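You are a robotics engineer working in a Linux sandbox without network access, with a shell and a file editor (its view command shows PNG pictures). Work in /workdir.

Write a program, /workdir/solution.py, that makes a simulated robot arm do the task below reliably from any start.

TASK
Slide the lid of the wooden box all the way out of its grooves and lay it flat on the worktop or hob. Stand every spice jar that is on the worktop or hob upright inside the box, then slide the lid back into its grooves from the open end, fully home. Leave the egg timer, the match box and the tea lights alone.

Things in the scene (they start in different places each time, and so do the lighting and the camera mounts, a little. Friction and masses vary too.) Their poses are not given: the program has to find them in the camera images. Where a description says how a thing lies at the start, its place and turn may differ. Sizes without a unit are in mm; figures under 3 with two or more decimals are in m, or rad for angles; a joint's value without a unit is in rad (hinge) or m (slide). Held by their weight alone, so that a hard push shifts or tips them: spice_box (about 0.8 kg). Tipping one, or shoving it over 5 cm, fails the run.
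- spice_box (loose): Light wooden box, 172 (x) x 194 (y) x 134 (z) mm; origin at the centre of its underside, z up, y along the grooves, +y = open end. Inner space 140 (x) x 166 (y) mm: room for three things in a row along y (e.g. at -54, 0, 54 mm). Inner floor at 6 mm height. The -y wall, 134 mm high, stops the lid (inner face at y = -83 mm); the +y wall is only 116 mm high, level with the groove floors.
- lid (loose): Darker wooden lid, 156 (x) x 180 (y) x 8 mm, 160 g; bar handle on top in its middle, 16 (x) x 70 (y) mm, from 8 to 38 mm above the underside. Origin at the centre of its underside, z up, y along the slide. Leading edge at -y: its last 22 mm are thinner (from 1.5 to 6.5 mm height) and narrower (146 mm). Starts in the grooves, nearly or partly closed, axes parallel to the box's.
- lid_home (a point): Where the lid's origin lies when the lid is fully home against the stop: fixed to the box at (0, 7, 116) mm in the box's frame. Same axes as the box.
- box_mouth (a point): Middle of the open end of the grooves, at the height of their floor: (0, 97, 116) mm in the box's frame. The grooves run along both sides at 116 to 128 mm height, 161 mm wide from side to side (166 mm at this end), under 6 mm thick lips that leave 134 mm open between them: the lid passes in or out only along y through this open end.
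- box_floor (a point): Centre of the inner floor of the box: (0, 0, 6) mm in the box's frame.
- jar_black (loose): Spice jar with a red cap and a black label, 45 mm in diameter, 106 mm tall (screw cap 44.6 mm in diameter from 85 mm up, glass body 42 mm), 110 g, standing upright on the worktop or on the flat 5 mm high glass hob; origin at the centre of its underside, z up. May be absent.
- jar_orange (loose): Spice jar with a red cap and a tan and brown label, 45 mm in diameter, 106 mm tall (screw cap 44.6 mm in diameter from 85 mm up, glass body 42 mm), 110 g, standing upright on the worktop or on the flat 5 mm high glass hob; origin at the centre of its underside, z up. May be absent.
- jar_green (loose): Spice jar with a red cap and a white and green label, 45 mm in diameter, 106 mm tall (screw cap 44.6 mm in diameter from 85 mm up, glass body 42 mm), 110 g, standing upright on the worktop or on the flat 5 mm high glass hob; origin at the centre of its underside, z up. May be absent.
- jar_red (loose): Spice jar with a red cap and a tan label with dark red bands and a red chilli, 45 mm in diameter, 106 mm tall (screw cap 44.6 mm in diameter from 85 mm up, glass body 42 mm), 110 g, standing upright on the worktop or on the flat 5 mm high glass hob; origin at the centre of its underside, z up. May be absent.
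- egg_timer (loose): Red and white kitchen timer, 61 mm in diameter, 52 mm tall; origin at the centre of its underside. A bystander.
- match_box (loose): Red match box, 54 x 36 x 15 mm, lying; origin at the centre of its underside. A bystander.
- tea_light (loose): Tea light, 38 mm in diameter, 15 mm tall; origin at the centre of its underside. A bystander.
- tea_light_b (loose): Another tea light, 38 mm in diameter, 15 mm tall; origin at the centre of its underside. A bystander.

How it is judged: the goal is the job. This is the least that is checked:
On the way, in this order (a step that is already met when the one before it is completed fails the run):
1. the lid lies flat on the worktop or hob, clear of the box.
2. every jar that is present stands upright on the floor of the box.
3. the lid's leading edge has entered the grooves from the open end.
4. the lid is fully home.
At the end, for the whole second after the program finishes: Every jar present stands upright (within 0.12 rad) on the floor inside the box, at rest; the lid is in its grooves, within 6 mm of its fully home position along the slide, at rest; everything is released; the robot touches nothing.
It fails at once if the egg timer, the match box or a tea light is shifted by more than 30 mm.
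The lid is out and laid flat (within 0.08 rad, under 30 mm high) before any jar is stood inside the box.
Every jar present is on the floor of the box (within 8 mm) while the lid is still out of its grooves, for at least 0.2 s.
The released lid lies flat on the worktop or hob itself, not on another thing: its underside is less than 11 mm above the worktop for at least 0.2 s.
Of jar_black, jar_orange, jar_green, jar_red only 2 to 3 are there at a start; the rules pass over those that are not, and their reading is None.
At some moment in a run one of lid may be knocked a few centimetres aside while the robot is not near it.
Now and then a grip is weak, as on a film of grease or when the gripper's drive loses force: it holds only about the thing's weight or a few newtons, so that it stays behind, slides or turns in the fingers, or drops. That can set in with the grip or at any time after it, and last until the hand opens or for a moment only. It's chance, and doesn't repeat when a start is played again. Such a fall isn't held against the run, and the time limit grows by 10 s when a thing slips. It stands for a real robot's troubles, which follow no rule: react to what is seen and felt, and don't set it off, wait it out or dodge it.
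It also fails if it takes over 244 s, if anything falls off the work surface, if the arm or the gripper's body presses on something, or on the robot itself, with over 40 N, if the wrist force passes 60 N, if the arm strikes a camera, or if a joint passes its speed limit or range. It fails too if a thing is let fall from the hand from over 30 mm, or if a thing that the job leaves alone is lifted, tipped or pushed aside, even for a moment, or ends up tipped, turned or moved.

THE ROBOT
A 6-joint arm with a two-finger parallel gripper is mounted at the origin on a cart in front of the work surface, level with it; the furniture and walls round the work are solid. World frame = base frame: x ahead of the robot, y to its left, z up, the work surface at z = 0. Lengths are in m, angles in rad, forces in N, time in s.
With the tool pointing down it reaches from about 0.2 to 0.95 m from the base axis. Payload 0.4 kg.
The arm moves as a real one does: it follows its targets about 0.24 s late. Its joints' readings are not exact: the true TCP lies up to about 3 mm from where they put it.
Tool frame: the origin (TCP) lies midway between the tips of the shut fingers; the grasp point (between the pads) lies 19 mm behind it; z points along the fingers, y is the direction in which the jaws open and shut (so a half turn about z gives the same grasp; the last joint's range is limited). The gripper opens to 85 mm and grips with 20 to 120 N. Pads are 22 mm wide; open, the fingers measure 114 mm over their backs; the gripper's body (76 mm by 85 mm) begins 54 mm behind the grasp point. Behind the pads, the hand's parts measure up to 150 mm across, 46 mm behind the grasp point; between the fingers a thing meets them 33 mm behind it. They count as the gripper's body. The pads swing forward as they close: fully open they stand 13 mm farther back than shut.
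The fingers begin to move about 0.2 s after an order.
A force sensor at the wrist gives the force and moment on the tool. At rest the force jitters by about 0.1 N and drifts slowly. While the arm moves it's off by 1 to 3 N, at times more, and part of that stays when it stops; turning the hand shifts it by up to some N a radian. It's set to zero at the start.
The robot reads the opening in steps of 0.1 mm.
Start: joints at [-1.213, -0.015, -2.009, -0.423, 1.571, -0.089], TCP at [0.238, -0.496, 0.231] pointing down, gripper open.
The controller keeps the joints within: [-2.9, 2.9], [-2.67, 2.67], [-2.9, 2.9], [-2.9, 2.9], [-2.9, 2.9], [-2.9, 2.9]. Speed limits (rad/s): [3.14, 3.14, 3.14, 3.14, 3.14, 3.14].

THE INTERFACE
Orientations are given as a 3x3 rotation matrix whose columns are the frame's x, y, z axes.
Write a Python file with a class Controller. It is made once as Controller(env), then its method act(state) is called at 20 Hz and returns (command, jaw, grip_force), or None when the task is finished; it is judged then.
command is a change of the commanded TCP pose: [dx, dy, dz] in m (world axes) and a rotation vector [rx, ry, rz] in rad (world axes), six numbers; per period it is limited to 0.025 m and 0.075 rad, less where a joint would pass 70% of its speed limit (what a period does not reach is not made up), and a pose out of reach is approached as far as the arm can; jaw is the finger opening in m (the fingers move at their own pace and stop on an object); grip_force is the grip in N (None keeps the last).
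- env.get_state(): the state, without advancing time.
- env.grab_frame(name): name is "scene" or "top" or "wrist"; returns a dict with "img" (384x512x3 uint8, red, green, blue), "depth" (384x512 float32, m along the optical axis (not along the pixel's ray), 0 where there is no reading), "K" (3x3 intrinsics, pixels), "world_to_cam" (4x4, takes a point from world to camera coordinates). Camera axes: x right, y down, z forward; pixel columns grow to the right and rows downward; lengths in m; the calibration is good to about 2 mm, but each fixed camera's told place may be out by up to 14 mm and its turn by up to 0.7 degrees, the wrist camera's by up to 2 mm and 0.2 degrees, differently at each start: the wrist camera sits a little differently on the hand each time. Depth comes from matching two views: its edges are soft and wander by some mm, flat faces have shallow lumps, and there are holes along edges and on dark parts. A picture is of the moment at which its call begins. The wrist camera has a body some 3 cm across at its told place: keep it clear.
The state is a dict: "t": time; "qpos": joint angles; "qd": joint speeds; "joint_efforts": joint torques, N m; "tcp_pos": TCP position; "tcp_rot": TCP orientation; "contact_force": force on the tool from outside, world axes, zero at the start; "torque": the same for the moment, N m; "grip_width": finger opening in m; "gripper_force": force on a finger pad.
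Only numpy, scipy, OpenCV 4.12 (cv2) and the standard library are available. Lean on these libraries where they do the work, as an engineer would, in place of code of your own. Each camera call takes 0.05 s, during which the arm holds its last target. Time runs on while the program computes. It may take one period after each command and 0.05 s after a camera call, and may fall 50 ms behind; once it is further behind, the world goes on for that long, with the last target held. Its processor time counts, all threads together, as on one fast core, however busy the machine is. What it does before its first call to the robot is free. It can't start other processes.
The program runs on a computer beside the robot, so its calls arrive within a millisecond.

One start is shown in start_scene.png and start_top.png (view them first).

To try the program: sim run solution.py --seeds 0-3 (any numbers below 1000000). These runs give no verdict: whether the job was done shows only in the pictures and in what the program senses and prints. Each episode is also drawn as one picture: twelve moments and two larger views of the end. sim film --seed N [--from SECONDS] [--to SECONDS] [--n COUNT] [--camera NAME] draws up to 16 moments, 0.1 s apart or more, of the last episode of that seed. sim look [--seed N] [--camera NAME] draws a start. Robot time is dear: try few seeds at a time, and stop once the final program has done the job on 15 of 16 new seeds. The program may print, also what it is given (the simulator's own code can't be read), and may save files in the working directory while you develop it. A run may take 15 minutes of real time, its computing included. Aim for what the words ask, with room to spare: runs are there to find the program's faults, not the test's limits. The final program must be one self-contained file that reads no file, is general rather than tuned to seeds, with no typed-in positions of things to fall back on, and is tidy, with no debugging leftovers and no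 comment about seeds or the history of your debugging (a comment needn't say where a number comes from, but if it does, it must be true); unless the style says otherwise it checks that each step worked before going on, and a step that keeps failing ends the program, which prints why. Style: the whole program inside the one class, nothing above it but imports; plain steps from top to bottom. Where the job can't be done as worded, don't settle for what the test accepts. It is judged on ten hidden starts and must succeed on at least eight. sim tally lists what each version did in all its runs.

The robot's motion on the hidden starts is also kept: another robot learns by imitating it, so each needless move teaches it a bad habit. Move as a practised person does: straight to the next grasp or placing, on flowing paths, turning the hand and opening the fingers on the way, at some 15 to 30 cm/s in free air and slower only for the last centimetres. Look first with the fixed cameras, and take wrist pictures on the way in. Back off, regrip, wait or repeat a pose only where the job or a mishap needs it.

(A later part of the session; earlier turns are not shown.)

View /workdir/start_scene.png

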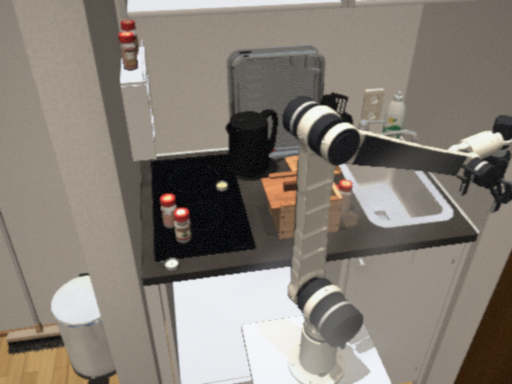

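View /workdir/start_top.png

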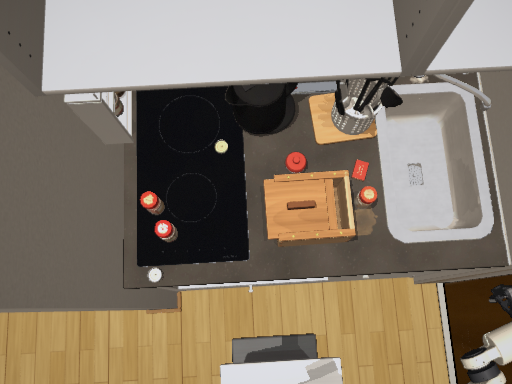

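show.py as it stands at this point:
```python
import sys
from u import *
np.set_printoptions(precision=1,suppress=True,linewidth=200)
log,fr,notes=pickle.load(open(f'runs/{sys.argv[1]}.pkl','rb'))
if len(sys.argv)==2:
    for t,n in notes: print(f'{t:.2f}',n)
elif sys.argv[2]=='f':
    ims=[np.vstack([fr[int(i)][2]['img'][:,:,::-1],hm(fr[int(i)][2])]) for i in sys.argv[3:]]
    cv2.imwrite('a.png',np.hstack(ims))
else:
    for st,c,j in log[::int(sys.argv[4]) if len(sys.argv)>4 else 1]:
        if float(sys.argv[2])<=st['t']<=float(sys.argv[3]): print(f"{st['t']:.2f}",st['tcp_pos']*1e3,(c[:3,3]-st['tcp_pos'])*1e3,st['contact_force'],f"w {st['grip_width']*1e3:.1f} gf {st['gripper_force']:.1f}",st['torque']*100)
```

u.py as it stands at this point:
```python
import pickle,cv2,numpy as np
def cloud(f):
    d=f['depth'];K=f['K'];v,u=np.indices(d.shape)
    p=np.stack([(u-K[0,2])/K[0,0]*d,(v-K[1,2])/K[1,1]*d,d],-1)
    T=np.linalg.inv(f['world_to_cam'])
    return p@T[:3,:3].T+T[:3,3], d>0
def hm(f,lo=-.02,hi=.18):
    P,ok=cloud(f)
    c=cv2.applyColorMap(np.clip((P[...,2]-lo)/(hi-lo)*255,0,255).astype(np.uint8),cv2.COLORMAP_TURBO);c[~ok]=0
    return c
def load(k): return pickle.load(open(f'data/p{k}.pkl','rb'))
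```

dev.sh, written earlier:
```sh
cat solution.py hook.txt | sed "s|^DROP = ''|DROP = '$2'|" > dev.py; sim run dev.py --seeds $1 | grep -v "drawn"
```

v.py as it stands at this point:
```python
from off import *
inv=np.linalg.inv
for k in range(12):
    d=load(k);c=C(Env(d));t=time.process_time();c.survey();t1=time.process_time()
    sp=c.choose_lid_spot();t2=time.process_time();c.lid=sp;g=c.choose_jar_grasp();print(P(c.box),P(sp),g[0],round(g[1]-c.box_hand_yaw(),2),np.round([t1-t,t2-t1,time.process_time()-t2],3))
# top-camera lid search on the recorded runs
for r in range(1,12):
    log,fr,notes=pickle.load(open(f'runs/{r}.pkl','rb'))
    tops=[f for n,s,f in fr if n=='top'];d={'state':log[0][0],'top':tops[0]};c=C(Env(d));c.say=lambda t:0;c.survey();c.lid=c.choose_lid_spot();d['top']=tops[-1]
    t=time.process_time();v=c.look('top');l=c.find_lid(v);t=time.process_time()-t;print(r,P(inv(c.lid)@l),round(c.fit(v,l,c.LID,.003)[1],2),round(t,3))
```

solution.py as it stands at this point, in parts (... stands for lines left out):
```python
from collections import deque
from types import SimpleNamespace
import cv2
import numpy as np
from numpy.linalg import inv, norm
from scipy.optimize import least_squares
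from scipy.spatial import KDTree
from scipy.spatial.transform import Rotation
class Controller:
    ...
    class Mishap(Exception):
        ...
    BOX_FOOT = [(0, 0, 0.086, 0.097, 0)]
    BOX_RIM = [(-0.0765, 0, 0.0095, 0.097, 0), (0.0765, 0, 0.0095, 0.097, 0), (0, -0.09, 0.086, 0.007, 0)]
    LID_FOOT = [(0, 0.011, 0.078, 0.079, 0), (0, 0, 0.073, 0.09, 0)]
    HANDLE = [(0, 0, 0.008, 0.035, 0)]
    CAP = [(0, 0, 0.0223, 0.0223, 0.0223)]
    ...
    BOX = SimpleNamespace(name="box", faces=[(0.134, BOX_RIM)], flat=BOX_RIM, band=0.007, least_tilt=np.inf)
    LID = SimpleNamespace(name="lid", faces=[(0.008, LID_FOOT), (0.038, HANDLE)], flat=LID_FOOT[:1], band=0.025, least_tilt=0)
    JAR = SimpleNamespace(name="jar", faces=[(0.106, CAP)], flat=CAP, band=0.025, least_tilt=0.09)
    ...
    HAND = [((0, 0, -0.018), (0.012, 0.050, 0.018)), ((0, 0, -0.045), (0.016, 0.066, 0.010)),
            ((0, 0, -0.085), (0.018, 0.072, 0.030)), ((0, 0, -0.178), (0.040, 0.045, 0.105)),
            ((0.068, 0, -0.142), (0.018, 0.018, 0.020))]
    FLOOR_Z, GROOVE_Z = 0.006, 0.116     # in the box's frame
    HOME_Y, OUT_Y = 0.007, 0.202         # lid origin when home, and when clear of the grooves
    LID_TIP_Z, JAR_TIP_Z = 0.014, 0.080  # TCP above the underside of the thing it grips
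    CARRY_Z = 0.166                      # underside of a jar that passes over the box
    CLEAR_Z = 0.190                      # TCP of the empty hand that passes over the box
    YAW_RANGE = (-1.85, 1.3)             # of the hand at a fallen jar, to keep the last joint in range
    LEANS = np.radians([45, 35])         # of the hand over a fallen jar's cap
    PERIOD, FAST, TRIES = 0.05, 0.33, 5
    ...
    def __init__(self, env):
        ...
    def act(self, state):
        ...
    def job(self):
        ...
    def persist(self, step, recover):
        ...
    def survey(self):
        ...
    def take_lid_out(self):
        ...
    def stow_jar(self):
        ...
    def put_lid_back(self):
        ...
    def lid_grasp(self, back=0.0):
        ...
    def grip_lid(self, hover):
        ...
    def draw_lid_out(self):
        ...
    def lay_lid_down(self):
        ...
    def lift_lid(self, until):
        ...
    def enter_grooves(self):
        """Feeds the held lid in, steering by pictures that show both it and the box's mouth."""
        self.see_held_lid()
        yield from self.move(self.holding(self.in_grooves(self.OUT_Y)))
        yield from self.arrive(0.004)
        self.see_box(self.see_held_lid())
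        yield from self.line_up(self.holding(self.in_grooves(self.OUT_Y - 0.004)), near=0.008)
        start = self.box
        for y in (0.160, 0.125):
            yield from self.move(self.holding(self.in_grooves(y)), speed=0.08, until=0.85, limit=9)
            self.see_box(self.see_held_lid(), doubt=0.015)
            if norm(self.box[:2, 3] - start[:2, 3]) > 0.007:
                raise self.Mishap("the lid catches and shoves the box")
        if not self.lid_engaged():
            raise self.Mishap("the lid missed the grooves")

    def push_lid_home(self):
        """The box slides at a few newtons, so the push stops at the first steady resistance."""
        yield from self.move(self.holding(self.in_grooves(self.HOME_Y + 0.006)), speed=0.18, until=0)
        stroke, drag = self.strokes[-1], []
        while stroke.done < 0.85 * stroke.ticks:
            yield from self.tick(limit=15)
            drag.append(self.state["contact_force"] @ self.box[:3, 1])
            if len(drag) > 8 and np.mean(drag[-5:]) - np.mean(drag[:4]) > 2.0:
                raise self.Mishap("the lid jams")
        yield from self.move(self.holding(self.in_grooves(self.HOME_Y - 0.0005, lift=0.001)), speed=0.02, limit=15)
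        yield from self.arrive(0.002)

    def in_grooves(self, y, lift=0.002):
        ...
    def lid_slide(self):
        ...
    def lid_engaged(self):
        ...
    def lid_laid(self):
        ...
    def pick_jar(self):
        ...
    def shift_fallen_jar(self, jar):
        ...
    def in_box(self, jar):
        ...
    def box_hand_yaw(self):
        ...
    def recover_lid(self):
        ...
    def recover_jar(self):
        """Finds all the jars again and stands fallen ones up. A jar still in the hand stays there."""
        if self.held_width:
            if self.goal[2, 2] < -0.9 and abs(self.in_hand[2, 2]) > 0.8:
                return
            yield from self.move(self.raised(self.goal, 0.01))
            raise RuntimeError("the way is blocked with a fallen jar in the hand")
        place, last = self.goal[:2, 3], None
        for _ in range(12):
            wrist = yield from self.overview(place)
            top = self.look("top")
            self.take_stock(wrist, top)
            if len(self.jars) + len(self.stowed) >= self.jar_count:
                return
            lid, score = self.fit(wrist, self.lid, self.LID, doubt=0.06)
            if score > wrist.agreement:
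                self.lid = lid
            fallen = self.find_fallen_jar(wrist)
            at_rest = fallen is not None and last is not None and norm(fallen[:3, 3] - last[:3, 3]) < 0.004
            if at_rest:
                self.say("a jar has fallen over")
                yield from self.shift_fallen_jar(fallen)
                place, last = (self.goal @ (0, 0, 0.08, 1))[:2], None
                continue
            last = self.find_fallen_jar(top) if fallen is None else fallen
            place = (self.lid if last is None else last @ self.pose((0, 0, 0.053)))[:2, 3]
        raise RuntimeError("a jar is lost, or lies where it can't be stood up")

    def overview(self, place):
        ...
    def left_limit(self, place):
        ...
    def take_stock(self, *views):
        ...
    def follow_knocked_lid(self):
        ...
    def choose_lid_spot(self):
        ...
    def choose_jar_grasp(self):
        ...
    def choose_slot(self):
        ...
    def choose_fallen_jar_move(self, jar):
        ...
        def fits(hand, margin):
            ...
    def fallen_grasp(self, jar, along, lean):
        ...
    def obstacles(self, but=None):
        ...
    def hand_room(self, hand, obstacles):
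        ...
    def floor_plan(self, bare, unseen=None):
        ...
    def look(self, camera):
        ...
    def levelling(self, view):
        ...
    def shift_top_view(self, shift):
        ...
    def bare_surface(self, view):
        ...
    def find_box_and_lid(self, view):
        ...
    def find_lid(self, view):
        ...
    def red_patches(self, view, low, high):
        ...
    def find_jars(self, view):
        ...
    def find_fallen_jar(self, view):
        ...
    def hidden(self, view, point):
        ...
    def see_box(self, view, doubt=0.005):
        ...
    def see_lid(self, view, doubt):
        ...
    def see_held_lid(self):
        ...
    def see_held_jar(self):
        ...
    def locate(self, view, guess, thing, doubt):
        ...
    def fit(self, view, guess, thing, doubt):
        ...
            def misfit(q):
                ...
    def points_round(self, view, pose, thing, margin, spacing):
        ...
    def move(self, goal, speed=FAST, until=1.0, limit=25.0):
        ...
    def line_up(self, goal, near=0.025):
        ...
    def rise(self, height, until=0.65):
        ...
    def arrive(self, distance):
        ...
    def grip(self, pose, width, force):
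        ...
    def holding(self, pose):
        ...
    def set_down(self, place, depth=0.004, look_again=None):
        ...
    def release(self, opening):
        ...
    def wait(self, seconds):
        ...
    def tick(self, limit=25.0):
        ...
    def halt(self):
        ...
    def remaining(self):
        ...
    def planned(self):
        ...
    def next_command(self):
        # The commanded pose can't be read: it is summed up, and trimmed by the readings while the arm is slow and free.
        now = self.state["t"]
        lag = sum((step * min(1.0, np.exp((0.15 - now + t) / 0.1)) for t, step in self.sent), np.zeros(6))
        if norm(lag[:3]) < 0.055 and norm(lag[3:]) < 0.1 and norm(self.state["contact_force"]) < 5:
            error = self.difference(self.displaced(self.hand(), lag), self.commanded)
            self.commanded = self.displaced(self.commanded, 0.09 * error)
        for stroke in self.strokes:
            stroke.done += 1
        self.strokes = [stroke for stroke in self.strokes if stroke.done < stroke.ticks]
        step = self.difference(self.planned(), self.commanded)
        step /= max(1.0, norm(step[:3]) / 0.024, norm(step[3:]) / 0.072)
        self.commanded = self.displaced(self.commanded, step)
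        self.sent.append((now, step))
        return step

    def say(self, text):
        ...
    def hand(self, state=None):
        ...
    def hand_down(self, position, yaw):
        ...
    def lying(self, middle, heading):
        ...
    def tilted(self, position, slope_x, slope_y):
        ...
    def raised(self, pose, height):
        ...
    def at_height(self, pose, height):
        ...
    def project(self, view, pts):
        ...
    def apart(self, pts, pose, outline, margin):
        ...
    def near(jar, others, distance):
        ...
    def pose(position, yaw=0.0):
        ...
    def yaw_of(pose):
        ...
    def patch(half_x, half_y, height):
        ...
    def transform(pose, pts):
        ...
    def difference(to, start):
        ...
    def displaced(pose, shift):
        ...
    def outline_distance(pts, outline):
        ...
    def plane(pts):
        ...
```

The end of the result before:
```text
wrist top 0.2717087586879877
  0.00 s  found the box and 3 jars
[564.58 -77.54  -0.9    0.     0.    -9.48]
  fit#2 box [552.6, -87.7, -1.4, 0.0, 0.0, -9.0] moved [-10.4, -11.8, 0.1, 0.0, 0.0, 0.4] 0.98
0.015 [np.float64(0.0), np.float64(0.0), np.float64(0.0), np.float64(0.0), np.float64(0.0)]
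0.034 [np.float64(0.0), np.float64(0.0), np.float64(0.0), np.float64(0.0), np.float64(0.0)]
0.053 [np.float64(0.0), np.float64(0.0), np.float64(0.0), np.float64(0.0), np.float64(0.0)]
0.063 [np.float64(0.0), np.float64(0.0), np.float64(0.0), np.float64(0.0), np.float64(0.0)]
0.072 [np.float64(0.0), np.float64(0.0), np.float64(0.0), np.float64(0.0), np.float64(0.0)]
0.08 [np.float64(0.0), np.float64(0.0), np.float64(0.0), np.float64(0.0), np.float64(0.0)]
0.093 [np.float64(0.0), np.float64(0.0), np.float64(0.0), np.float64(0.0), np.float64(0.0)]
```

```bash
cd /workdir; python3 - <<'E'
s=open('solution.py').read()
old=s[s.index("            if self.goal[2, 2] < -0.9 and"):s.index("        place, last = self.goal")]
s=s.replace(old,'''            if abs(self.in_hand[2, 2]) > 0.8:
                return
            if self.goal[2, 3] > 0.12:
                raise RuntimeError("the way is blocked with a fallen jar in the hand")
            yield from self.release(0.066)
''').replace("A jar still in the hand stays there.","A jar still held by its top stays in the hand.")
open('solution.py','w').write(s)
E
sim run solution.py --seeds 100-103 | grep -v "stowed\|printed\|drawn"
```

```text
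seed 100: ran (37.95 s)
  peaks (forces smoothed over 0.04 s; joint_speed as a share of its limit): {'wrist_N': 9.36, 'joint_speed': 0.33}
      0.00 s  found the box and 3 jars
      7.85 s  lid laid down
     36.60 s  lid home, seen -2.2 mm from the stop
     36.60 s  done
seed 101: ran (37.55 s)
  peaks (forces smoothed over 0.04 s; joint_speed as a share of its limit): {'wrist_N': 9.32, 'joint_speed': 0.3}
      0.00 s  found the box and 3 jars
      7.65 s  lid laid down
     36.20 s  lid home, seen -1.8 mm from the stop
     36.20 s  done
seed 102: ran (31.65 s)
  peaks (forces smoothed over 0.04 s; joint_speed as a share of its limit): {'wrist_N': 8.13, 'joint_speed': 0.31}
      0.00 s  found the box and 2 jars
      8.00 s  lid laid down
     30.30 s  lid home, seen -2.3 mm from the stop
     30.30 s  done
seed 103: ran (32.55 s)
  peaks (forces smoothed over 0.04 s; joint_speed as a share of its limit): {'wrist_N': 8.05, 'joint_speed': 0.29}
      0.00 s  found the box and 2 jars
      8.55 s  lid laid down
     31.20 s  lid home, seen -2.2 mm from the stop
     31.20 s  done
4 run
```

```bash
cd /workdir; sim run solution.py --seeds 104-109 | grep -v "stowed\|printed\|drawn"; sim run solution.py --seeds 110-115 | grep -v "stowed\|printed\|drawn"
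cat > m.py <<'E'
import cv2,glob,numpy as np
a=[]
for s in range(100,116):
    im=cv2.imread(glob.glob(f'pics/film_*_{s}.png')[0])
    t=np.hstack([cv2.resize(im[:225,:300][:,:],(300,225)),cv2.resize(im[675:,:600],(300,225)),im[745:1025,700:1130][::1,::1][:,:] if 0 else cv2.resize(im[745:1025,700:1130],(345,225))])
    cv2.putText(t,str(s),(5,215),0,.7,(0,255,0),2);a.append(t)
cv2.imwrite('a.png',np.vstack([np.hstack(a[i:i+2]) for i in range(0,16,2)]))
E
python3 m.py
```

View /workdir/a.png

```text
seed 104: ran (37.95 s)
  peaks (forces smoothed over 0.04 s; joint_speed as a share of its limit): {'wrist_N': 12.25, 'joint_speed': 0.4}
      0.00 s  found the box and 3 jars
      7.80 s  lid laid down
     36.60 s  lid home, seen -1.9 mm from the stop
     36.60 s  done
seed 105: ran (46.2 s)
  peaks (forces smoothed over 0.04 s; joint_speed as a share of its limit): {'wrist_N': 11.11, 'joint_speed': 0.3}
      0.00 s  found the box and 3 jars
      8.25 s  lid laid down
     32.85 s  put_lid_back: the lid catches and shoves the box
     44.85 s  lid home, seen -2.4 mm from the stop
     44.85 s  done
seed 106: ran (37.55 s)
  peaks (forces smoothed over 0.04 s; joint_speed as a share of its limit): {'wrist_N': 11.41, 'joint_speed': 0.32}
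      0.00 s  found the box and 3 jars
      7.85 s  lid laid down
     36.20 s  lid home, seen -2.3 mm from the stop
     36.20 s  done
seed 107: ran (39.4 s)
  peaks (forces smoothed over 0.04 s; joint_speed as a share of its limit): {'wrist_N': 12.07, 'joint_speed': 0.3}
      0.00 s  found the box and 3 jars
      7.95 s  lid laid down
     38.05 s  lid home, seen -2.3 mm from the stop
     38.05 s  done
seed 108: ran (38.05 s)
  peaks (forces smoothed over 0.04 s; joint_speed as a share of its limit): {'wrist_N': 7.61, 'joint_speed': 0.47}
      0.00 s  found the box and 3 jars
      8.05 s  lid laid down
     36.70 s  lid home, seen -2.2 mm from the stop
     36.70 s  done
seed 109: ran (49.05 s)
  peaks (forces smoothed over 0.04 s; joint_speed as a share of its limit): {'wrist_N': 9.4, 'joint_speed': 0.31}
      0.00 s  found the box and 3 jars
      7.90 s  lid laid down
     35.65 s  put_lid_back: the lid catches and shoves the box
     47.70 s  lid home, seen -2.0 mm from the stop
     47.70 s  done
6 run
seed 110: ran (46.85 s)
  peaks (forces smoothed over 0.04 s; joint_speed as a share of its limit): {'wrist_N': 9.55, 'joint_speed': 0.32}
      0.00 s  found the box and 3 jars
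      7.75 s  lid laid down
     33.35 s  put_lid_back: the lid catches and shoves the box
     45.50 s  lid home, seen -2.8 mm from the stop
     45.50 s  done
seed 111: ran (36.2 s)
  peaks (forces smoothed over 0.04 s; joint_speed as a share of its limit): {'wrist_N': 10.63, 'joint_speed': 0.3}
      0.00 s  found the box and 2 jars
      4.65 s  take_lid_out: it slipped out of the fingers
     12.45 s  lid laid down
     34.85 s  lid home, seen -1.9 mm from the stop
     34.85 s  done
seed 112: ran (32.6 s)
  peaks (forces smoothed over 0.04 s; joint_speed as a share of its limit): {'wrist_N': 10.33, 'joint_speed': 0.34}
      0.00 s  found the box and 2 jars
      7.95 s  lid laid down
     31.25 s  lid home, seen -1.9 mm from the stop
     31.25 s  done
seed 113: ran (48.0 s)
  peaks (forces smoothed over 0.04 s; joint_speed as a share of its limit): {'wrist_N': 13.26, 'joint_speed': 0.3}
      0.00 s  found the box and 2 jars
      7.75 s  lid laid down
     26.40 s  put_lid_back: the lid catches and shoves the box
     34.95 s  put_lid_back: the lid catches and shoves the box
     46.65 s  lid home, seen -2.3 mm from the stop
     46.65 s  done
seed 114: ran (61.75 s)
  peaks (forces smoothed over 0.04 s; joint_speed as a share of its limit): {'wrist_N': 12.4, 'joint_speed': 0.34}
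      0.00 s  found the box and 3 jars
      7.65 s  lid laid down
     11.35 s  stow_jar: it slipped out of the fingers
     38.90 s  put_lid_back: the lid catches and shoves the box
     48.10 s  put_lid_back: the lid catches and shoves the box
     60.40 s  lid home, seen -2.0 mm from the stop
     60.40 s  done
seed 115: ran (33.2 s)
  peaks (forces smoothed over 0.04 s; joint_speed as a share of its limit): {'wrist_N': 9.31, 'joint_speed': 0.28}
      0.00 s  found the box and 2 jars
      7.90 s  lid laid down
     31.85 s  lid home, seen -2.0 mm from the stop
     31.85 s  done
6 run
```

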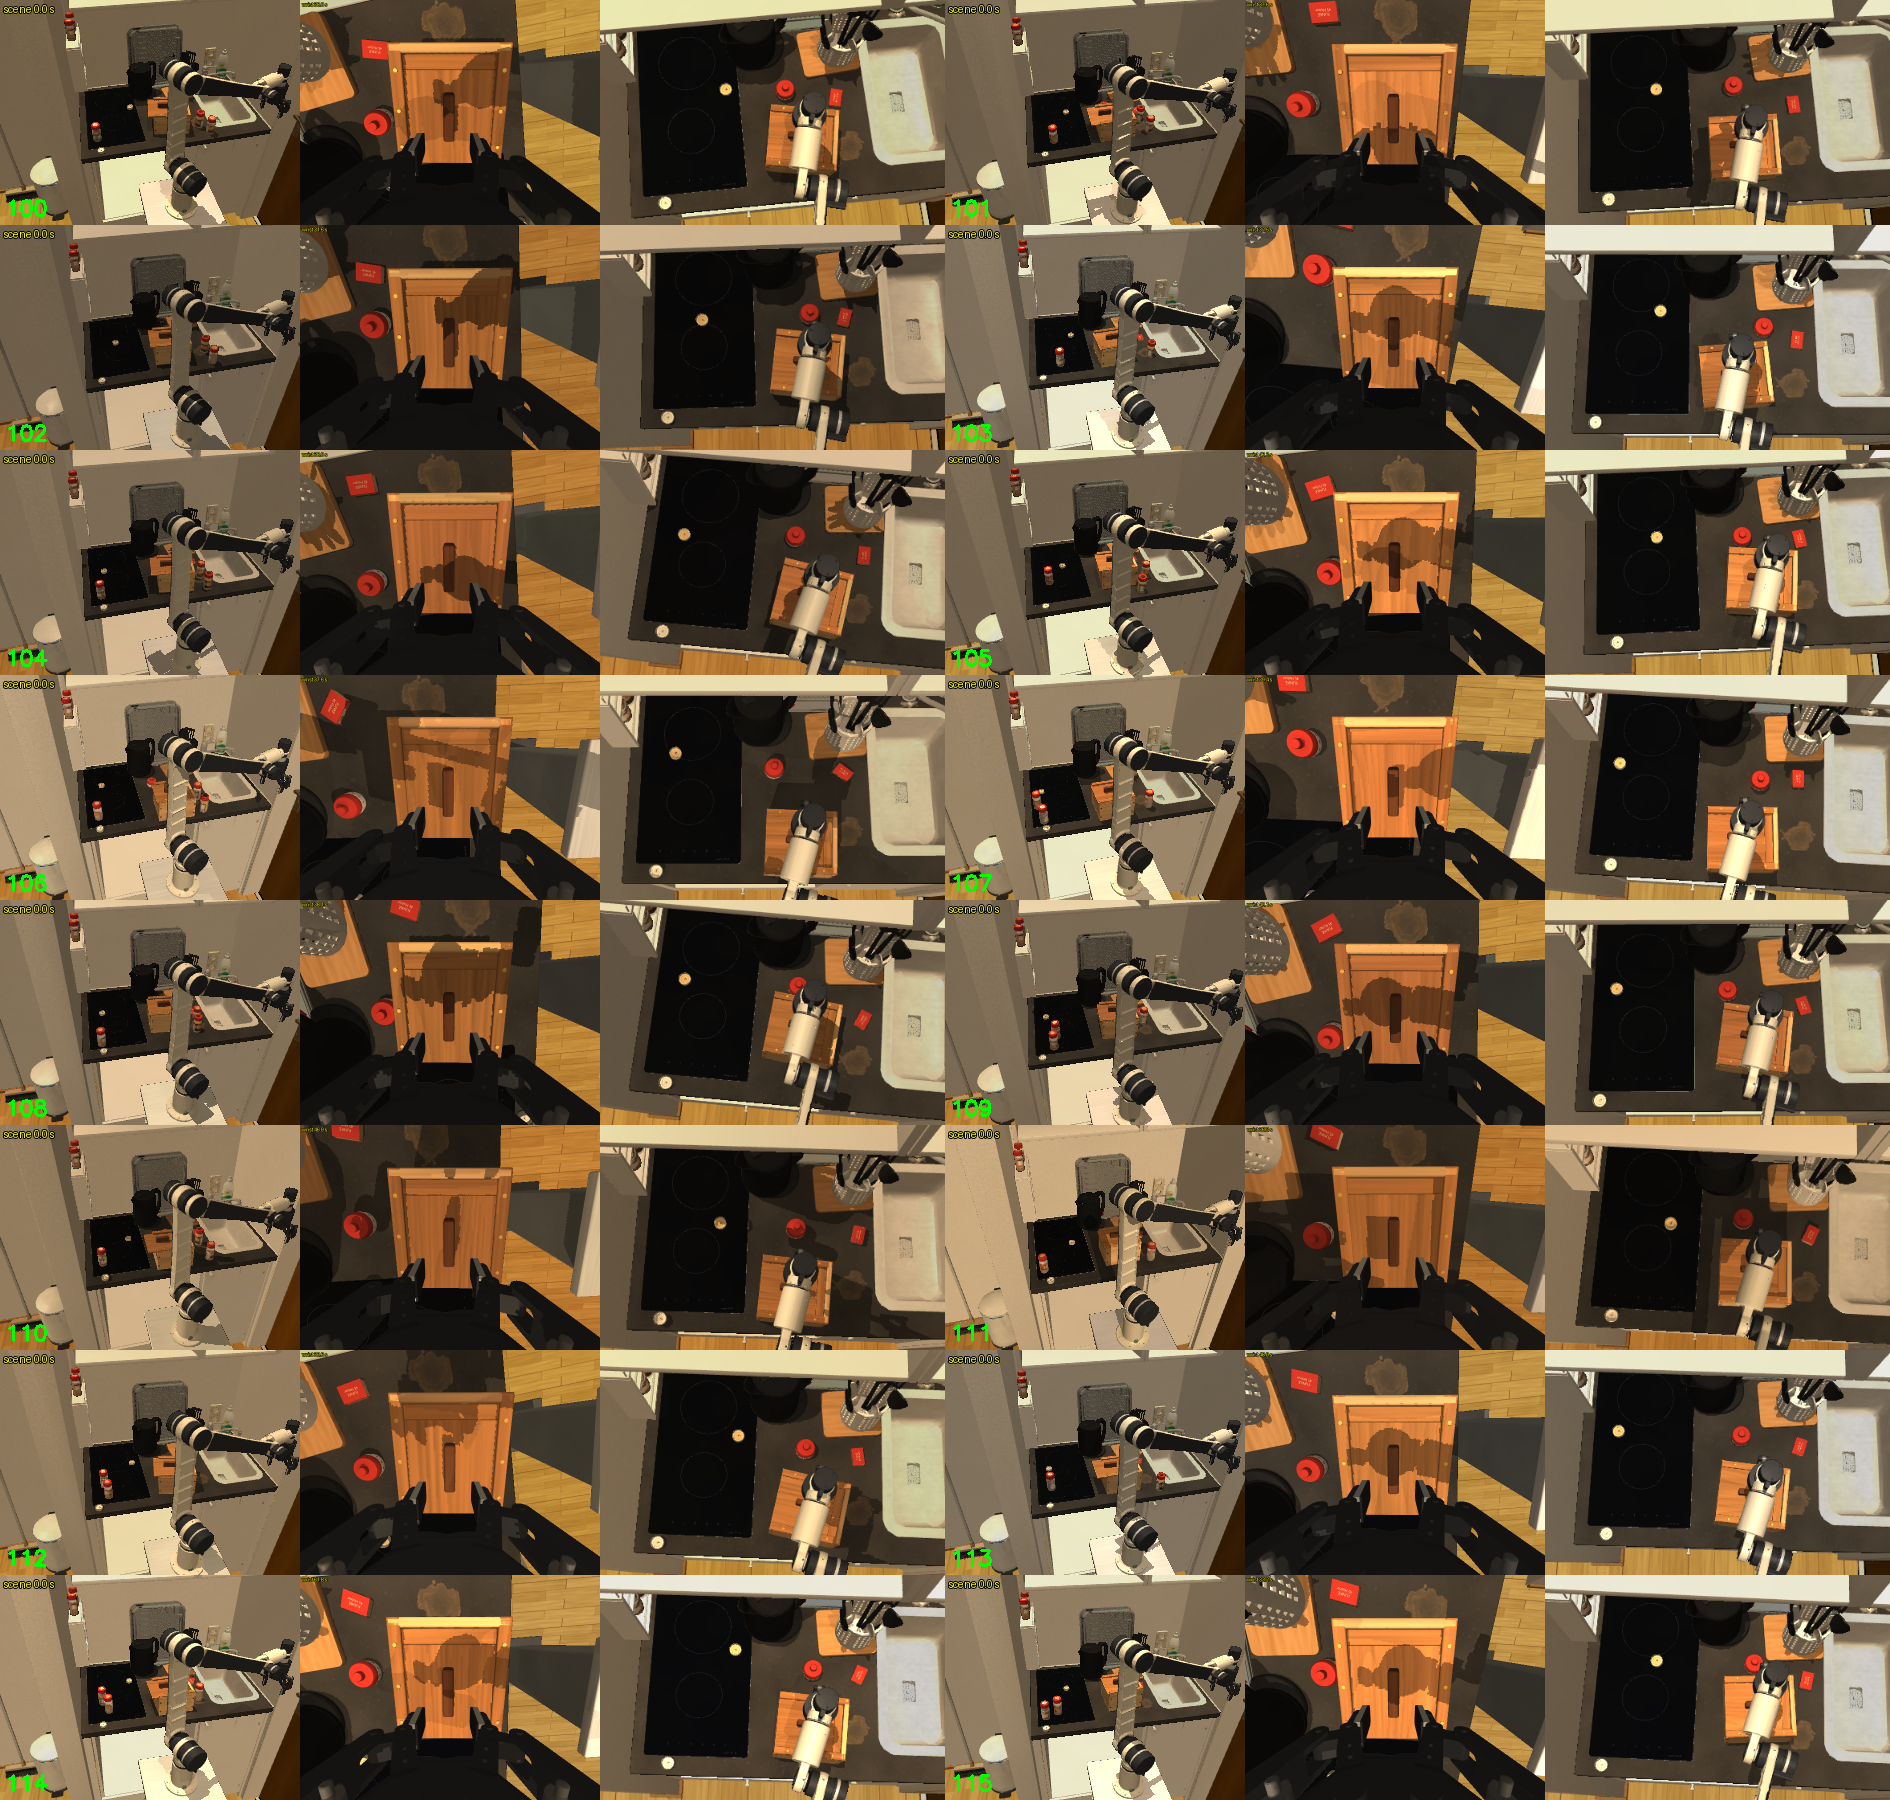

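```bash
cd /workdir; bash dev.sh 113-113 | tail -8; python3 show.py 25 | grep -B9 -A1 catches; python3 show.py 25 24.6 26.6 2
```

```text
     15.05 s  jar stowed
     21.70 s  jar stowed
     26.40 s  put_lid_back: the lid catches and shoves the box
     34.95 s  put_lid_back: the lid catches and shoves the box
     46.65 s  lid home, seen -2.3 mm from the stop
     46.65 s  done
    saved 25
1 run
21.70   fit#12 jar [509.3, -57.3, 4.8, 0.0, 0.0, 0.0] moved [0.2, -0.2, 0.6, 0.0, 0.0, 0.0] 0.98 inbox [0.2, 35.8, 6.6, 0.0, 0.0, -0.8]
21.70 jar stowed
21.70   fit#13 lid [488.5, 140.1, 4.1, -0.1, 0.5, 1.0] moved [4.4, -2.9, 0.2, 0.1, 0.2, 0.3] 0.85 inbox [-17.9, 233.5, 6.0, -0.1, 0.5, 0.2]
23.05   fit#14 lid [484.8, 138.7, 3.4, -0.2, 0.4, 0.6] moved [-3.7, -1.4, -0.1, -0.2, 0.4, -0.3] 0.99 inbox [-21.6, 232.1, 5.2, -0.2, 0.4, -0.2]
24.80   fit#15 lid [481.7, 137.9, 13.2, -0.3, 0.8, 0.3] moved [-0.2, 1.0, 0.3, 0.2, -0.1, -0.3] 0.98 inbox [-24.7, 231.4, 15.0, -0.3, 0.8, -0.5]
25.60   fit#16 lid [505.7, 110.3, 115.1, -0.1, -0.1, 0.7] moved [-0.1, 0.1, -0.1, -0.1, -0.0, 0.1] 0.98 inbox [-1.1, 203.4, 117.0, -0.1, -0.1, -0.1]
25.60   fit#16 box [511.9, -93.8, -1.4, 0.0, 0.0, 0.6] moved [2.3, -0.7, 0.5, 0.0, 0.0, -0.2] 0.99
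26.40   fit#17 lid [512.5, 81.9, 119.7, 0.1, -0.1, 0.4] moved [0.0, -0.3, -0.0, -0.0, 0.1, -0.2] 0.97 inbox [2.4, 175.7, 121.1, 0.1, -0.1, -0.2]
26.40   fit#17 box [510.8, -101.1, -1.3, 0.0, 0.0, -2.3] moved [-1.2, -7.3, 0.1, 0.0, 0.0, -2.9] 0.99
26.40 put_lid_back: the lid catches and shoves the box
26.40   fit#18 lid [512.0, 77.4, 119.0, -0.1, -0.1, 0.2] moved [-0.1, 0.0, 0.0, 0.0, -0.0, 0.1] 0.97 inbox [-6.1, 178.3, 120.3, -0.1, -0.1, 2.6]
--
27.20   fit#20 lid [516.2, 110.2, 118.1, -0.1, -0.2, -1.8] moved [0.1, 0.2, 0.0, 0.1, 0.0, -0.0] 0.98 inbox [-3.2, 211.3, 119.4, -0.1, -0.2, 0.5]
30.45   fit#21 lid [483.2, 138.7, 3.2, -0.1, 0.5, 1.2] moved [0.2, 4.0, 0.1, -0.4, 0.0, 0.4] 0.98 inbox [-37.3, 238.4, 4.5, -0.1, 0.5, 3.5]
30.45   fit#21 box [510.1, -101.5, -1.6, 0.0, 0.0, -2.2] moved [-0.7, -0.5, -0.3, 0.0, 0.0, 0.2] 0.97
31.60   fit#22 lid [484.5, 138.8, 3.4, -0.1, 0.5, 1.0] moved [1.3, 0.1, 0.2, 0.0, -0.0, -0.2] 0.99 inbox [-34.7, 239.2, 5.0, -0.1, 0.5, 3.2]
33.35   fit#23 lid [481.4, 137.8, 13.1, -0.4, 0.8, 0.6] moved [-0.1, 0.8, 0.2, -0.0, -0.2, -0.3] 0.99 inbox [-37.8, 238.1, 14.7, -0.4, 0.8, 2.8]
34.15   fit#24 lid [515.5, 102.7, 115.5, -0.0, -0.0, -2.0] moved [-0.1, 0.1, 0.0, 0.0, 0.0, 0.0] 0.98 inbox [-2.4, 204.3, 117.1, -0.0, -0.0, 0.1]
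34.15   fit#24 box [510.7, -101.0, -1.3, 0.0, 0.0, -2.4] moved [0.6, 0.6, 0.3, 0.0, 0.0, -0.3] 0.99
34.95   fit#25 lid [520.0, 74.4, 119.7, 0.2, -0.2, -2.7] moved [0.0, -0.3, 0.0, 0.1, -0.0, -0.0] 0.97 inbox [1.8, 175.6, 120.9, 0.2, -0.2, -0.3]
34.95   fit#25 box [509.0, -108.0, -1.2, 0.0, 0.0, -5.2] moved [-1.4, -7.0, 0.1, 0.0, 0.0, -2.7] 0.98
34.95 put_lid_back: the lid catches and shoves the box
34.95   fit#26 lid [519.5, 69.6, 118.9, -0.2, -0.1, -2.8] moved [0.1, 0.0, -0.1, -0.1, -0.0, -0.1] 0.97 inbox [-5.6, 177.8, 120.1, -0.2, -0.1, 2.3]
24.65 [484.3 136.9  16.7] [ 0.6  1.8 29.9] [ 0.1  0.3 -1.4] w 14.8 gf 68.8 [-0.4 -1.2 -0.3]
24.75 [482.8 136.1  21.3] [ 2.   2.6 46.8] [ 0.2 -0.3 -2.3] w 14.8 gf 68.8 [ 0.3 -0.2  0.3]
24.90 [481.9 135.4  39.8] [ 5.8 -0.8 50.5] [-0.3 -0.7 -1.6] w 14.8 gf 68.8 [-0.5  0.6 -0.5]
25.00 [482.4 135.8  54.4] [ 11.8 -10.6  55.6] [ 0.2  0.2 -1.8] w 14.8 gf 68.8 [0.  1.8 1.4]
25.10 [483.9 136.1  71.4] [ 17.5 -21.4  52.6] [-0.5  1.  -1.8] w 14.8 gf 68.8 [-0.8  3.3  0.5]
25.20 [488.7 131.5  90. ] [ 17.7 -24.1  39.3] [-0.3 -0.4 -0.7] w 14.8 gf 68.8 [ 0.7  1.8 -1.2]
25.30 [494.9 124.  106.4] [ 12.2 -17.7  22.8] [-1.4 -0.4 -1.1] w 14.8 gf 68.8 [-0.1  0.3  0.7]
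25.40 [500.4 115.5 117.5] [ 6.8 -9.2 11.6] [ 0.5 -0.2 -0.8] w 14.8 gf 68.8 [-7.2 -0.9  0.8]
25.50 [504.1 109.6 124.3] [ 3.  -3.3  4.9] [ 0.6 -0.4 -1. ] w 14.8 gf 68.8 [0.9 0.  0.9]
25.60 [506.1 107.6 128.2] [ 1.4 -1.8  1. ] [ 0.   0.1 -1.2] w 14.8 gf 68.8 [ 0.2  1.1 -1.1]
25.75 [507.7 106.3 131.1] [ 1.5 -3.6 -1.6] [-0.4 -0.1 -0.9] w 14.8 gf 68.8 [-0.6  2.7 -2. ]
25.85 [508.4 105.9 132. ] [ 1.9 -8.3 -2.3] [-0.3 -0.1 -1.2] w 14.8 gf 68.8 [-0.6  2.5 -1.4]
25.95 [509.4 105.2 132.9] [  1.  -13.6  -3.1] [-0.1  0.3 -1.3] w 14.8 gf 68.8 [ 0.1  2.4 -2.7]
26.05 [510.4 102.5 133.2] [  0.1 -18.1  -3.5] [-0.1  0.1 -1.7] w 14.8 gf 68.8 [ 0.2 -0.5  0.4]
26.15 [511.4  96.6 133.2] [ -0.9 -19.8  -3.5] [-0.  -0.6 -1.9] w 14.8 gf 68.8 [ 0.   2.  -0.1]
26.25 [512.6  90.4 133.3] [ -2.  -20.3  -3.6] [ 0.2  0.9 -1.1] w 14.8 gf 68.8 [25.2 -3.3 16.5]
26.35 [513.2  83.4 133.4] [ -2.5 -18.1  -3.6] [ 0.8  1.3 -1.7] w 14.8 gf 68.8 [22.8 -7.1 11.1]
26.55 [511.8  66.8 131.1] [ 2.3 17.4  1.1] [ 0.5 -1.7 -2. ] w 14.8 gf 68.7 [-27.7  -0.9  -0.7]
```

```bash
cd /workdir; python3 - <<'E'
s=open('solution.py').read()
s=s.replace("""trimmed by the readings while the arm is slow and free.""","""trimmed by the readings on the axes that are nearly still.""")
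s=s.replace("0.09 * error)","0.09 * error * (np.abs(lag) < [0.006] * 3 + [0.02] * 3))")
open('solution.py','w').write(s)
h=open('hook.txt').read()
h=h.replace("s.log.append((st,s.planned(),s.jaw))","s.log.append((st,s.planned(),s.jaw))")
open('hook.txt','w').write(h)
E
cat > ent.py <<'E'
import sys
from u import *
np.set_printoptions(precision=1,suppress=True,linewidth=200)
for r in sys.argv[1:]:
    log,fr,notes=pickle.load(open(f'runs/{r}.pkl','rb'))
    ts=[t for t,n in notes if ' box [' in n and 'inbox' not in n]; t0=[t for t,n in notes if n=='jar stowed'][-1]; t0=[t for t in ts if t>t0][0]
    e=np.array([(st['tcp_pos']-c[:3,3])*1e3 for st,c,j in log if t0-.2<=st['t']<t0+3.4])[::4]
    print(r,'z',e[:,2],'\n   x',e[:,0]); print('   ',[n[n.index('inbox'):] for t,n in notes if t>=t0 and 'inbox' in n][:3])
E
bash dev.sh 113-114 | grep -v stowed; python3 ent.py 25 26 27
```

```text
seed 113: ran (31.55 s)
  peaks (forces smoothed over 0.04 s; joint_speed as a share of its limit): {'wrist_N': 12.54, 'joint_speed': 0.3}
  printed:
      0.00 s  found the box and 2 jars
      7.85 s  lid laid down
     30.20 s  lid home, seen -2.2 mm from the stop
     30.20 s  done
    saved 26
seed 114: ran (39.62 s, 0.07 s of it while the program computed)
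  peaks (forces smoothed over 0.04 s; joint_speed as a share of its limit): {'wrist_N': 12.62, 'joint_speed': 0.34}
  printed:
      0.00 s  found the box and 3 jars
      7.75 s  lid laid down
     20.75 s  [weak True gf 10.8 w 44.1]
     20.85 s  [weak False gf 53.1 w 42.8]
           20.9   fit#12 jar [506.5, -91.6, 96.0, -0.0, -0.3, 30.2] moved [-0.2, -0.1, -5.6, -0.0, 0.0, 0.0] 0.96 inbox [3.3, -1.7, 99.0, -0.0, -0.3, 27.4]
     38.20 s  lid home, seen -2.0 mm from the stop
     38.20 s  done
    saved 27
2 run
25 z [-7.9  1.1  2.7  3.4  3.9 -0.7  1.6  1.1  6.4 34.9 55.3 44.9 15.8  5.7  3.6 -1.2 -6.9] 
   x [-4.7 -1.  -1.5  0.3  2.5 -3.8 -6.6 10.  21.3 11.   3.2  1.  -0.3 -0.4 -0.6  0.9  0.1]
    ['inbox [-1.1, 203.4, 117.0, -0.1, -0.1, -0.1]', 'inbox [2.4, 175.7, 121.1, 0.1, -0.1, -0.2]', 'inbox [-6.1, 178.3, 120.3, -0.1, -0.1, 2.6]']
26 z [-10.5  -3.2  -0.3   0.8   1.8   1.8   0.4  -0.1  -0.3  -0.2  -0.2  -0.2  -0.9   0.3   0.5   0.2   0.2   0.1] 
   x [-4.8 -1.2 -2.  -0.5  1.4  1.8  0.4 -0.4 -0.4 -0.5 -0.6 -1.3 -2.6 -0.9 -0.   0.5  0.9  0.8]
    ['inbox [-0.9, 203.5, 114.9, -0.0, -0.2, -0.2]', 'inbox [2.7, 175.6, 120.5, 0.1, -0.4, -0.1]', 'inbox [-0.3, 141.5, 117.7, -0.1, 0.1, 0.1]']
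27 z [-10.7  -3.3  -0.2   0.7   2.1   1.6   0.3  -0.2  -0.3  -0.2  -0.2  -0.7  -0.7   0.5   0.7   0.1   0.1 -10.5] 
   x [-1.1  0.2 -0.4 -0.3  1.2  1.3 -0.1 -1.  -0.7 -1.4 -2.1 -3.5 -3.1 -1.   0.   0.3  0.7  1.5]
    ['inbox [0.3, 202.7, 114.7, 0.0, -0.1, 0.1]', 'inbox [2.8, 175.4, 120.4, -0.0, -0.3, -0.1]', 'inbox [-0.2, 141.1, 117.7, -0.1, 0.0, 0.1]']
```

```bash
cd /workdir; python3 - <<'E'
s=open('solution.py').read()
s=s.replace("[0.006] * 3","[0.002] * 3")
s=s.replace("""        yield from self.move(self.holding(self.in_grooves(self.OUT_Y)))
""","""        yield from self.move(self.holding(self.in_grooves(self.OUT_Y, lift=0.001)))
""")
s=s.replace("self.in_grooves(self.OUT_Y - 0.004)), near","self.in_grooves(self.OUT_Y - 0.004, lift=0.001)), near")
s=s.replace("""        for y in (0.160, 0.125):
            yield from self.move(self.holding(self.in_grooves(y)),""","""        for y, lift in ((0.160, 0.001), (0.125, 0.002)):  # the thin edge first, then the full board
            yield from self.move(self.holding(self.in_grooves(y, lift)),""")
open('solution.py','w').write(s)
E
bash dev.sh 105-105 | grep -v stowed; bash dev.sh 109-110 | grep -v stowed; python3 ent.py 28 29 30
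python3 - <<'E'
from u import *
log,fr,notes=pickle.load(open('runs/28.pkl','rb'))
t=np.array([l[0]['t'] for l in log]);p=np.array([l[0]['tcp_pos'] for l in log]);v=np.linalg.norm(np.diff(p,axis=0),axis=1)/np.diff(t)
im=np.full((400,1600,3),255,np.uint8);X=t*1600/t[-1]
for y,c in ((np.r_[v,0]*900,(0,0,200)),(p[:,2]*900,(200,0,0)),(np.array([l[0]['grip_width'] for l in log])*900,(0,150,0))): cv2.polylines(im,[np.int32(np.c_[X,390-y])],False,c)
cv2.imwrite('a.png',im)
for t,n in notes:
    if 'jar [' in n and 'inbox' in n: print(n[n.index('inbox'):])
E
```

View /workdir/a.png

```text
seed 105: ran (38.35 s)
  peaks (forces smoothed over 0.04 s; joint_speed as a share of its limit): {'wrist_N': 7.53, 'joint_speed': 0.3}
  printed:
      0.00 s  found the box and 3 jars
      8.40 s  lid laid down
     37.00 s  lid home, seen -2.1 mm from the stop
     37.00 s  done
    saved 28
1 run
seed 109: ran (39.95 s, 0.05 s of it while the program computed)
  peaks (forces smoothed over 0.04 s; joint_speed as a share of its limit): {'wrist_N': 9.36, 'joint_speed': 0.31}
  printed:
      0.00 s  found the box and 3 jars
      8.00 s  lid laid down
     38.55 s  lid home, seen -2.1 mm from the stop
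     38.55 s  done
    saved 30
seed 110: ran (38.12 s, 0.12 s of it while the program computed)
  peaks (forces smoothed over 0.04 s; joint_speed as a share of its limit): {'wrist_N': 7.81, 'joint_speed': 0.32}
  printed:
      0.00 s  found the box and 3 jars
      7.90 s  lid laid down
     36.70 s  lid home, seen -2.4 mm from the stop
     36.70 s  done
    saved 29
2 run
28 z [-9.7 -3.1 -0.9  0.2  1.7  1.3 -0.2 -0.8 -0.6 -0.4 -0.2 -0.2 -0.5  0.4  0.6  0.  -0.2 -0. ] 
   x [-0.3  0.4 -1.6  0.1  2.3  2.   0.8  0.1  0.   0.2  0.6  0.4 -1.1 -0.4  0.1  0.1  0.3  0.6]
    ['inbox [0.8, 203.3, 114.0, -0.1, -0.1, -0.0]', 'inbox [2.8, 175.2, 119.3, -0.1, -0.3, -0.1]', 'inbox [-0.2, 141.7, 117.2, 0.0, 0.0, 0.1]']
29 z [-10.7  -3.6  -0.6   0.5   2.6   0.5  -0.5  -0.9  -0.5  -0.3  -0.1  -0.   -0.    0.5   0.1  -0.7  -0.1] 
   x [-2.8 -0.9 -1.1  0.3  3.1  1.4  0.6  0.   0.3  0.3  1.   1.4  0.9 -0.5 -1.4 -1.1  0.3]
    ['inbox [-0.8, 203.2, 113.4, 0.0, -0.1, -0.1]', 'inbox [1.7, 175.0, 118.3, -0.1, -0.3, -0.1]', 'inbox [-0.1, 141.7, 117.2, 0.0, -0.0, 0.1]']
30 z [-13.2  -3.8  -0.9   0.4   2.8   0.7  -0.5  -1.   -0.5  -0.2  -0.1  -0.    0.    0.5   0.9  -0.3  -0.2  -1.2] 
   x [-1.8 -0.7 -0.7  0.9  4.   1.8  1.2  1.   0.9  2.1  3.5  4.   2.7  0.5 -0.4 -0.8  0.2  0.8]
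    ['inbox [-0.5, 202.2, 113.3, 0.1, -0.1, -0.1]', 'inbox [1.7, 175.8, 118.7, -0.0, -0.3, 0.0]', 'inbox [-0.3, 142.1, 117.2, -0.1, 0.0, 0.1]']
inbox [21.6, 377.0, 5.3, 0.0, 0.0, 1.0]
inbox [-1.4, -19.3, 165.1, -0.2, 0.2, 0.8]
inbox [2.6, -53.6, 6.5, 0.0, 0.0, 0.5]
inbox [-28.8, -165.5, 0.4, 0.0, 0.0, 0.6]
inbox [-4.8, -31.2, 164.2, 0.2, -0.1, 0.5]
inbox [1.7, -1.5, 6.5, 0.0, 0.0, 0.5]
inbox [-140.4, -105.4, 0.5, 0.0, 0.0, 0.5]
inbox [-33.0, 19.7, 163.1, 0.5, 0.1, 32.4]
inbox [0.3, 51.4, 6.6, 0.0, 0.0, 40.6]
```

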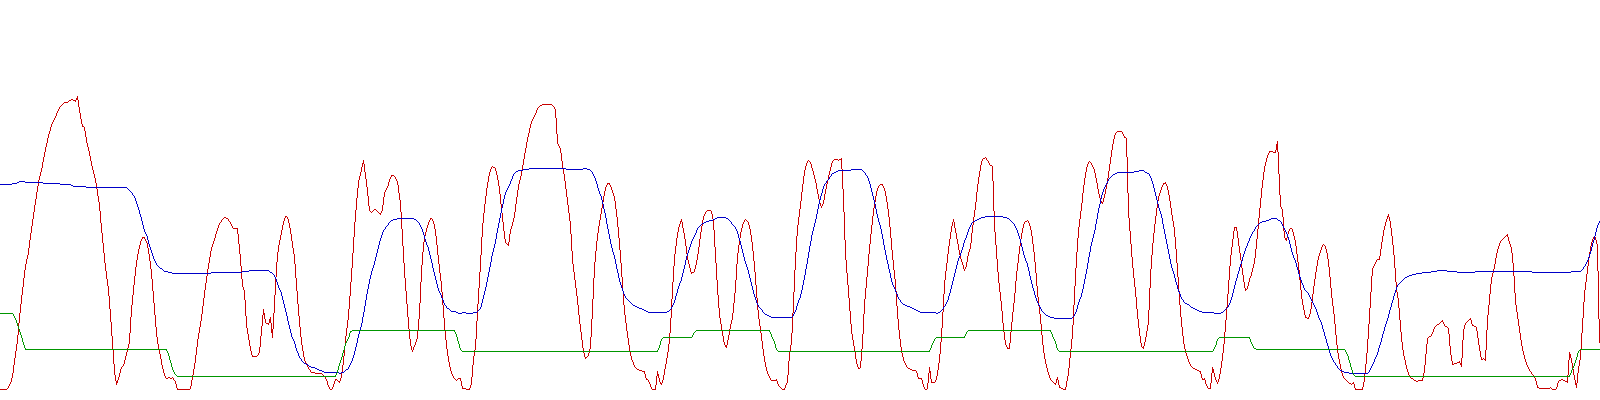

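```bash
cd /workdir; sed -i 's/self.HOME_Y + 0.006)), speed=0.18/self.HOME_Y + 0.006)), speed=0.16/' solution.py
python3 - <<'E'
import re
s=open('solution.py').read()
for n in re.findall(r'def (\w+)',s)+re.findall(r'^    ([A-Z_]+) =',s,re.M):
    if len(re.findall(r'\b'+n+r'\b',s))<2: print('unused',n)
print(len(s.splitlines()),max(map(len,s.splitlines())),s.count('print('))
E
sim run solution.py --seeds 200-207 | grep -v "stowed\|printed\|drawn\|laid down\|done"
```

```text
unused __init__
unused act
938 133 1
seed 200: ran (38.15 s)
  peaks (forces smoothed over 0.04 s; joint_speed as a share of its limit): {'wrist_N': 12.15, 'joint_speed': 0.34}
      0.00 s  found the box and 3 jars
     36.80 s  lid home, seen -2.3 mm from the stop
seed 201: ran (33.55 s)
  peaks (forces smoothed over 0.04 s; joint_speed as a share of its limit): {'wrist_N': 12.24, 'joint_speed': 0.3}
      0.00 s  found the box and 2 jars
     32.20 s  lid home, seen -2.0 mm from the stop
seed 202: ran (33.4 s)
  peaks (forces smoothed over 0.04 s; joint_speed as a share of its limit): {'wrist_N': 9.64, 'joint_speed': 0.29}
      0.00 s  found the box and 2 jars
     32.05 s  lid home, seen -2.0 mm from the stop
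seed 203: ran (38.5 s)
  peaks (forces smoothed over 0.04 s; joint_speed as a share of its limit): {'wrist_N': 8.89, 'joint_speed': 0.32}
      0.00 s  found the box and 3 jars
     37.15 s  lid home, seen -2.1 mm from the stop
seed 204: ran (32.6 s)
  peaks (forces smoothed over 0.04 s; joint_speed as a share of its limit): {'wrist_N': 7.76, 'joint_speed': 0.32}
      0.00 s  found the box and 2 jars
     31.25 s  lid home, seen -2.2 mm from the stop
seed 205: ran (42.55 s)
  peaks (forces smoothed over 0.04 s; joint_speed as a share of its limit): {'wrist_N': 8.29, 'joint_speed': 0.34}
      0.00 s  found the box and 3 jars
     18.25 s  stow_jar: it slipped out of the fingers
     41.20 s  lid home, seen -2.2 mm from the stop
seed 206: ran (41.55 s)
  peaks (forces smoothed over 0.04 s; joint_speed as a share of its limit): {'wrist_N': 9.72, 'joint_speed': 0.32}
      0.00 s  found the box and 3 jars
     40.20 s  lid home, seen -1.8 mm from the stop
seed 207: ran (39.25 s)
  peaks (forces smoothed over 0.04 s; joint_speed as a share of its limit): {'wrist_N': 11.51, 'joint_speed': 0.32}
      0.00 s  found the box and 3 jars
     37.90 s  lid home, seen -2.1 mm from the stop
8 run
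```

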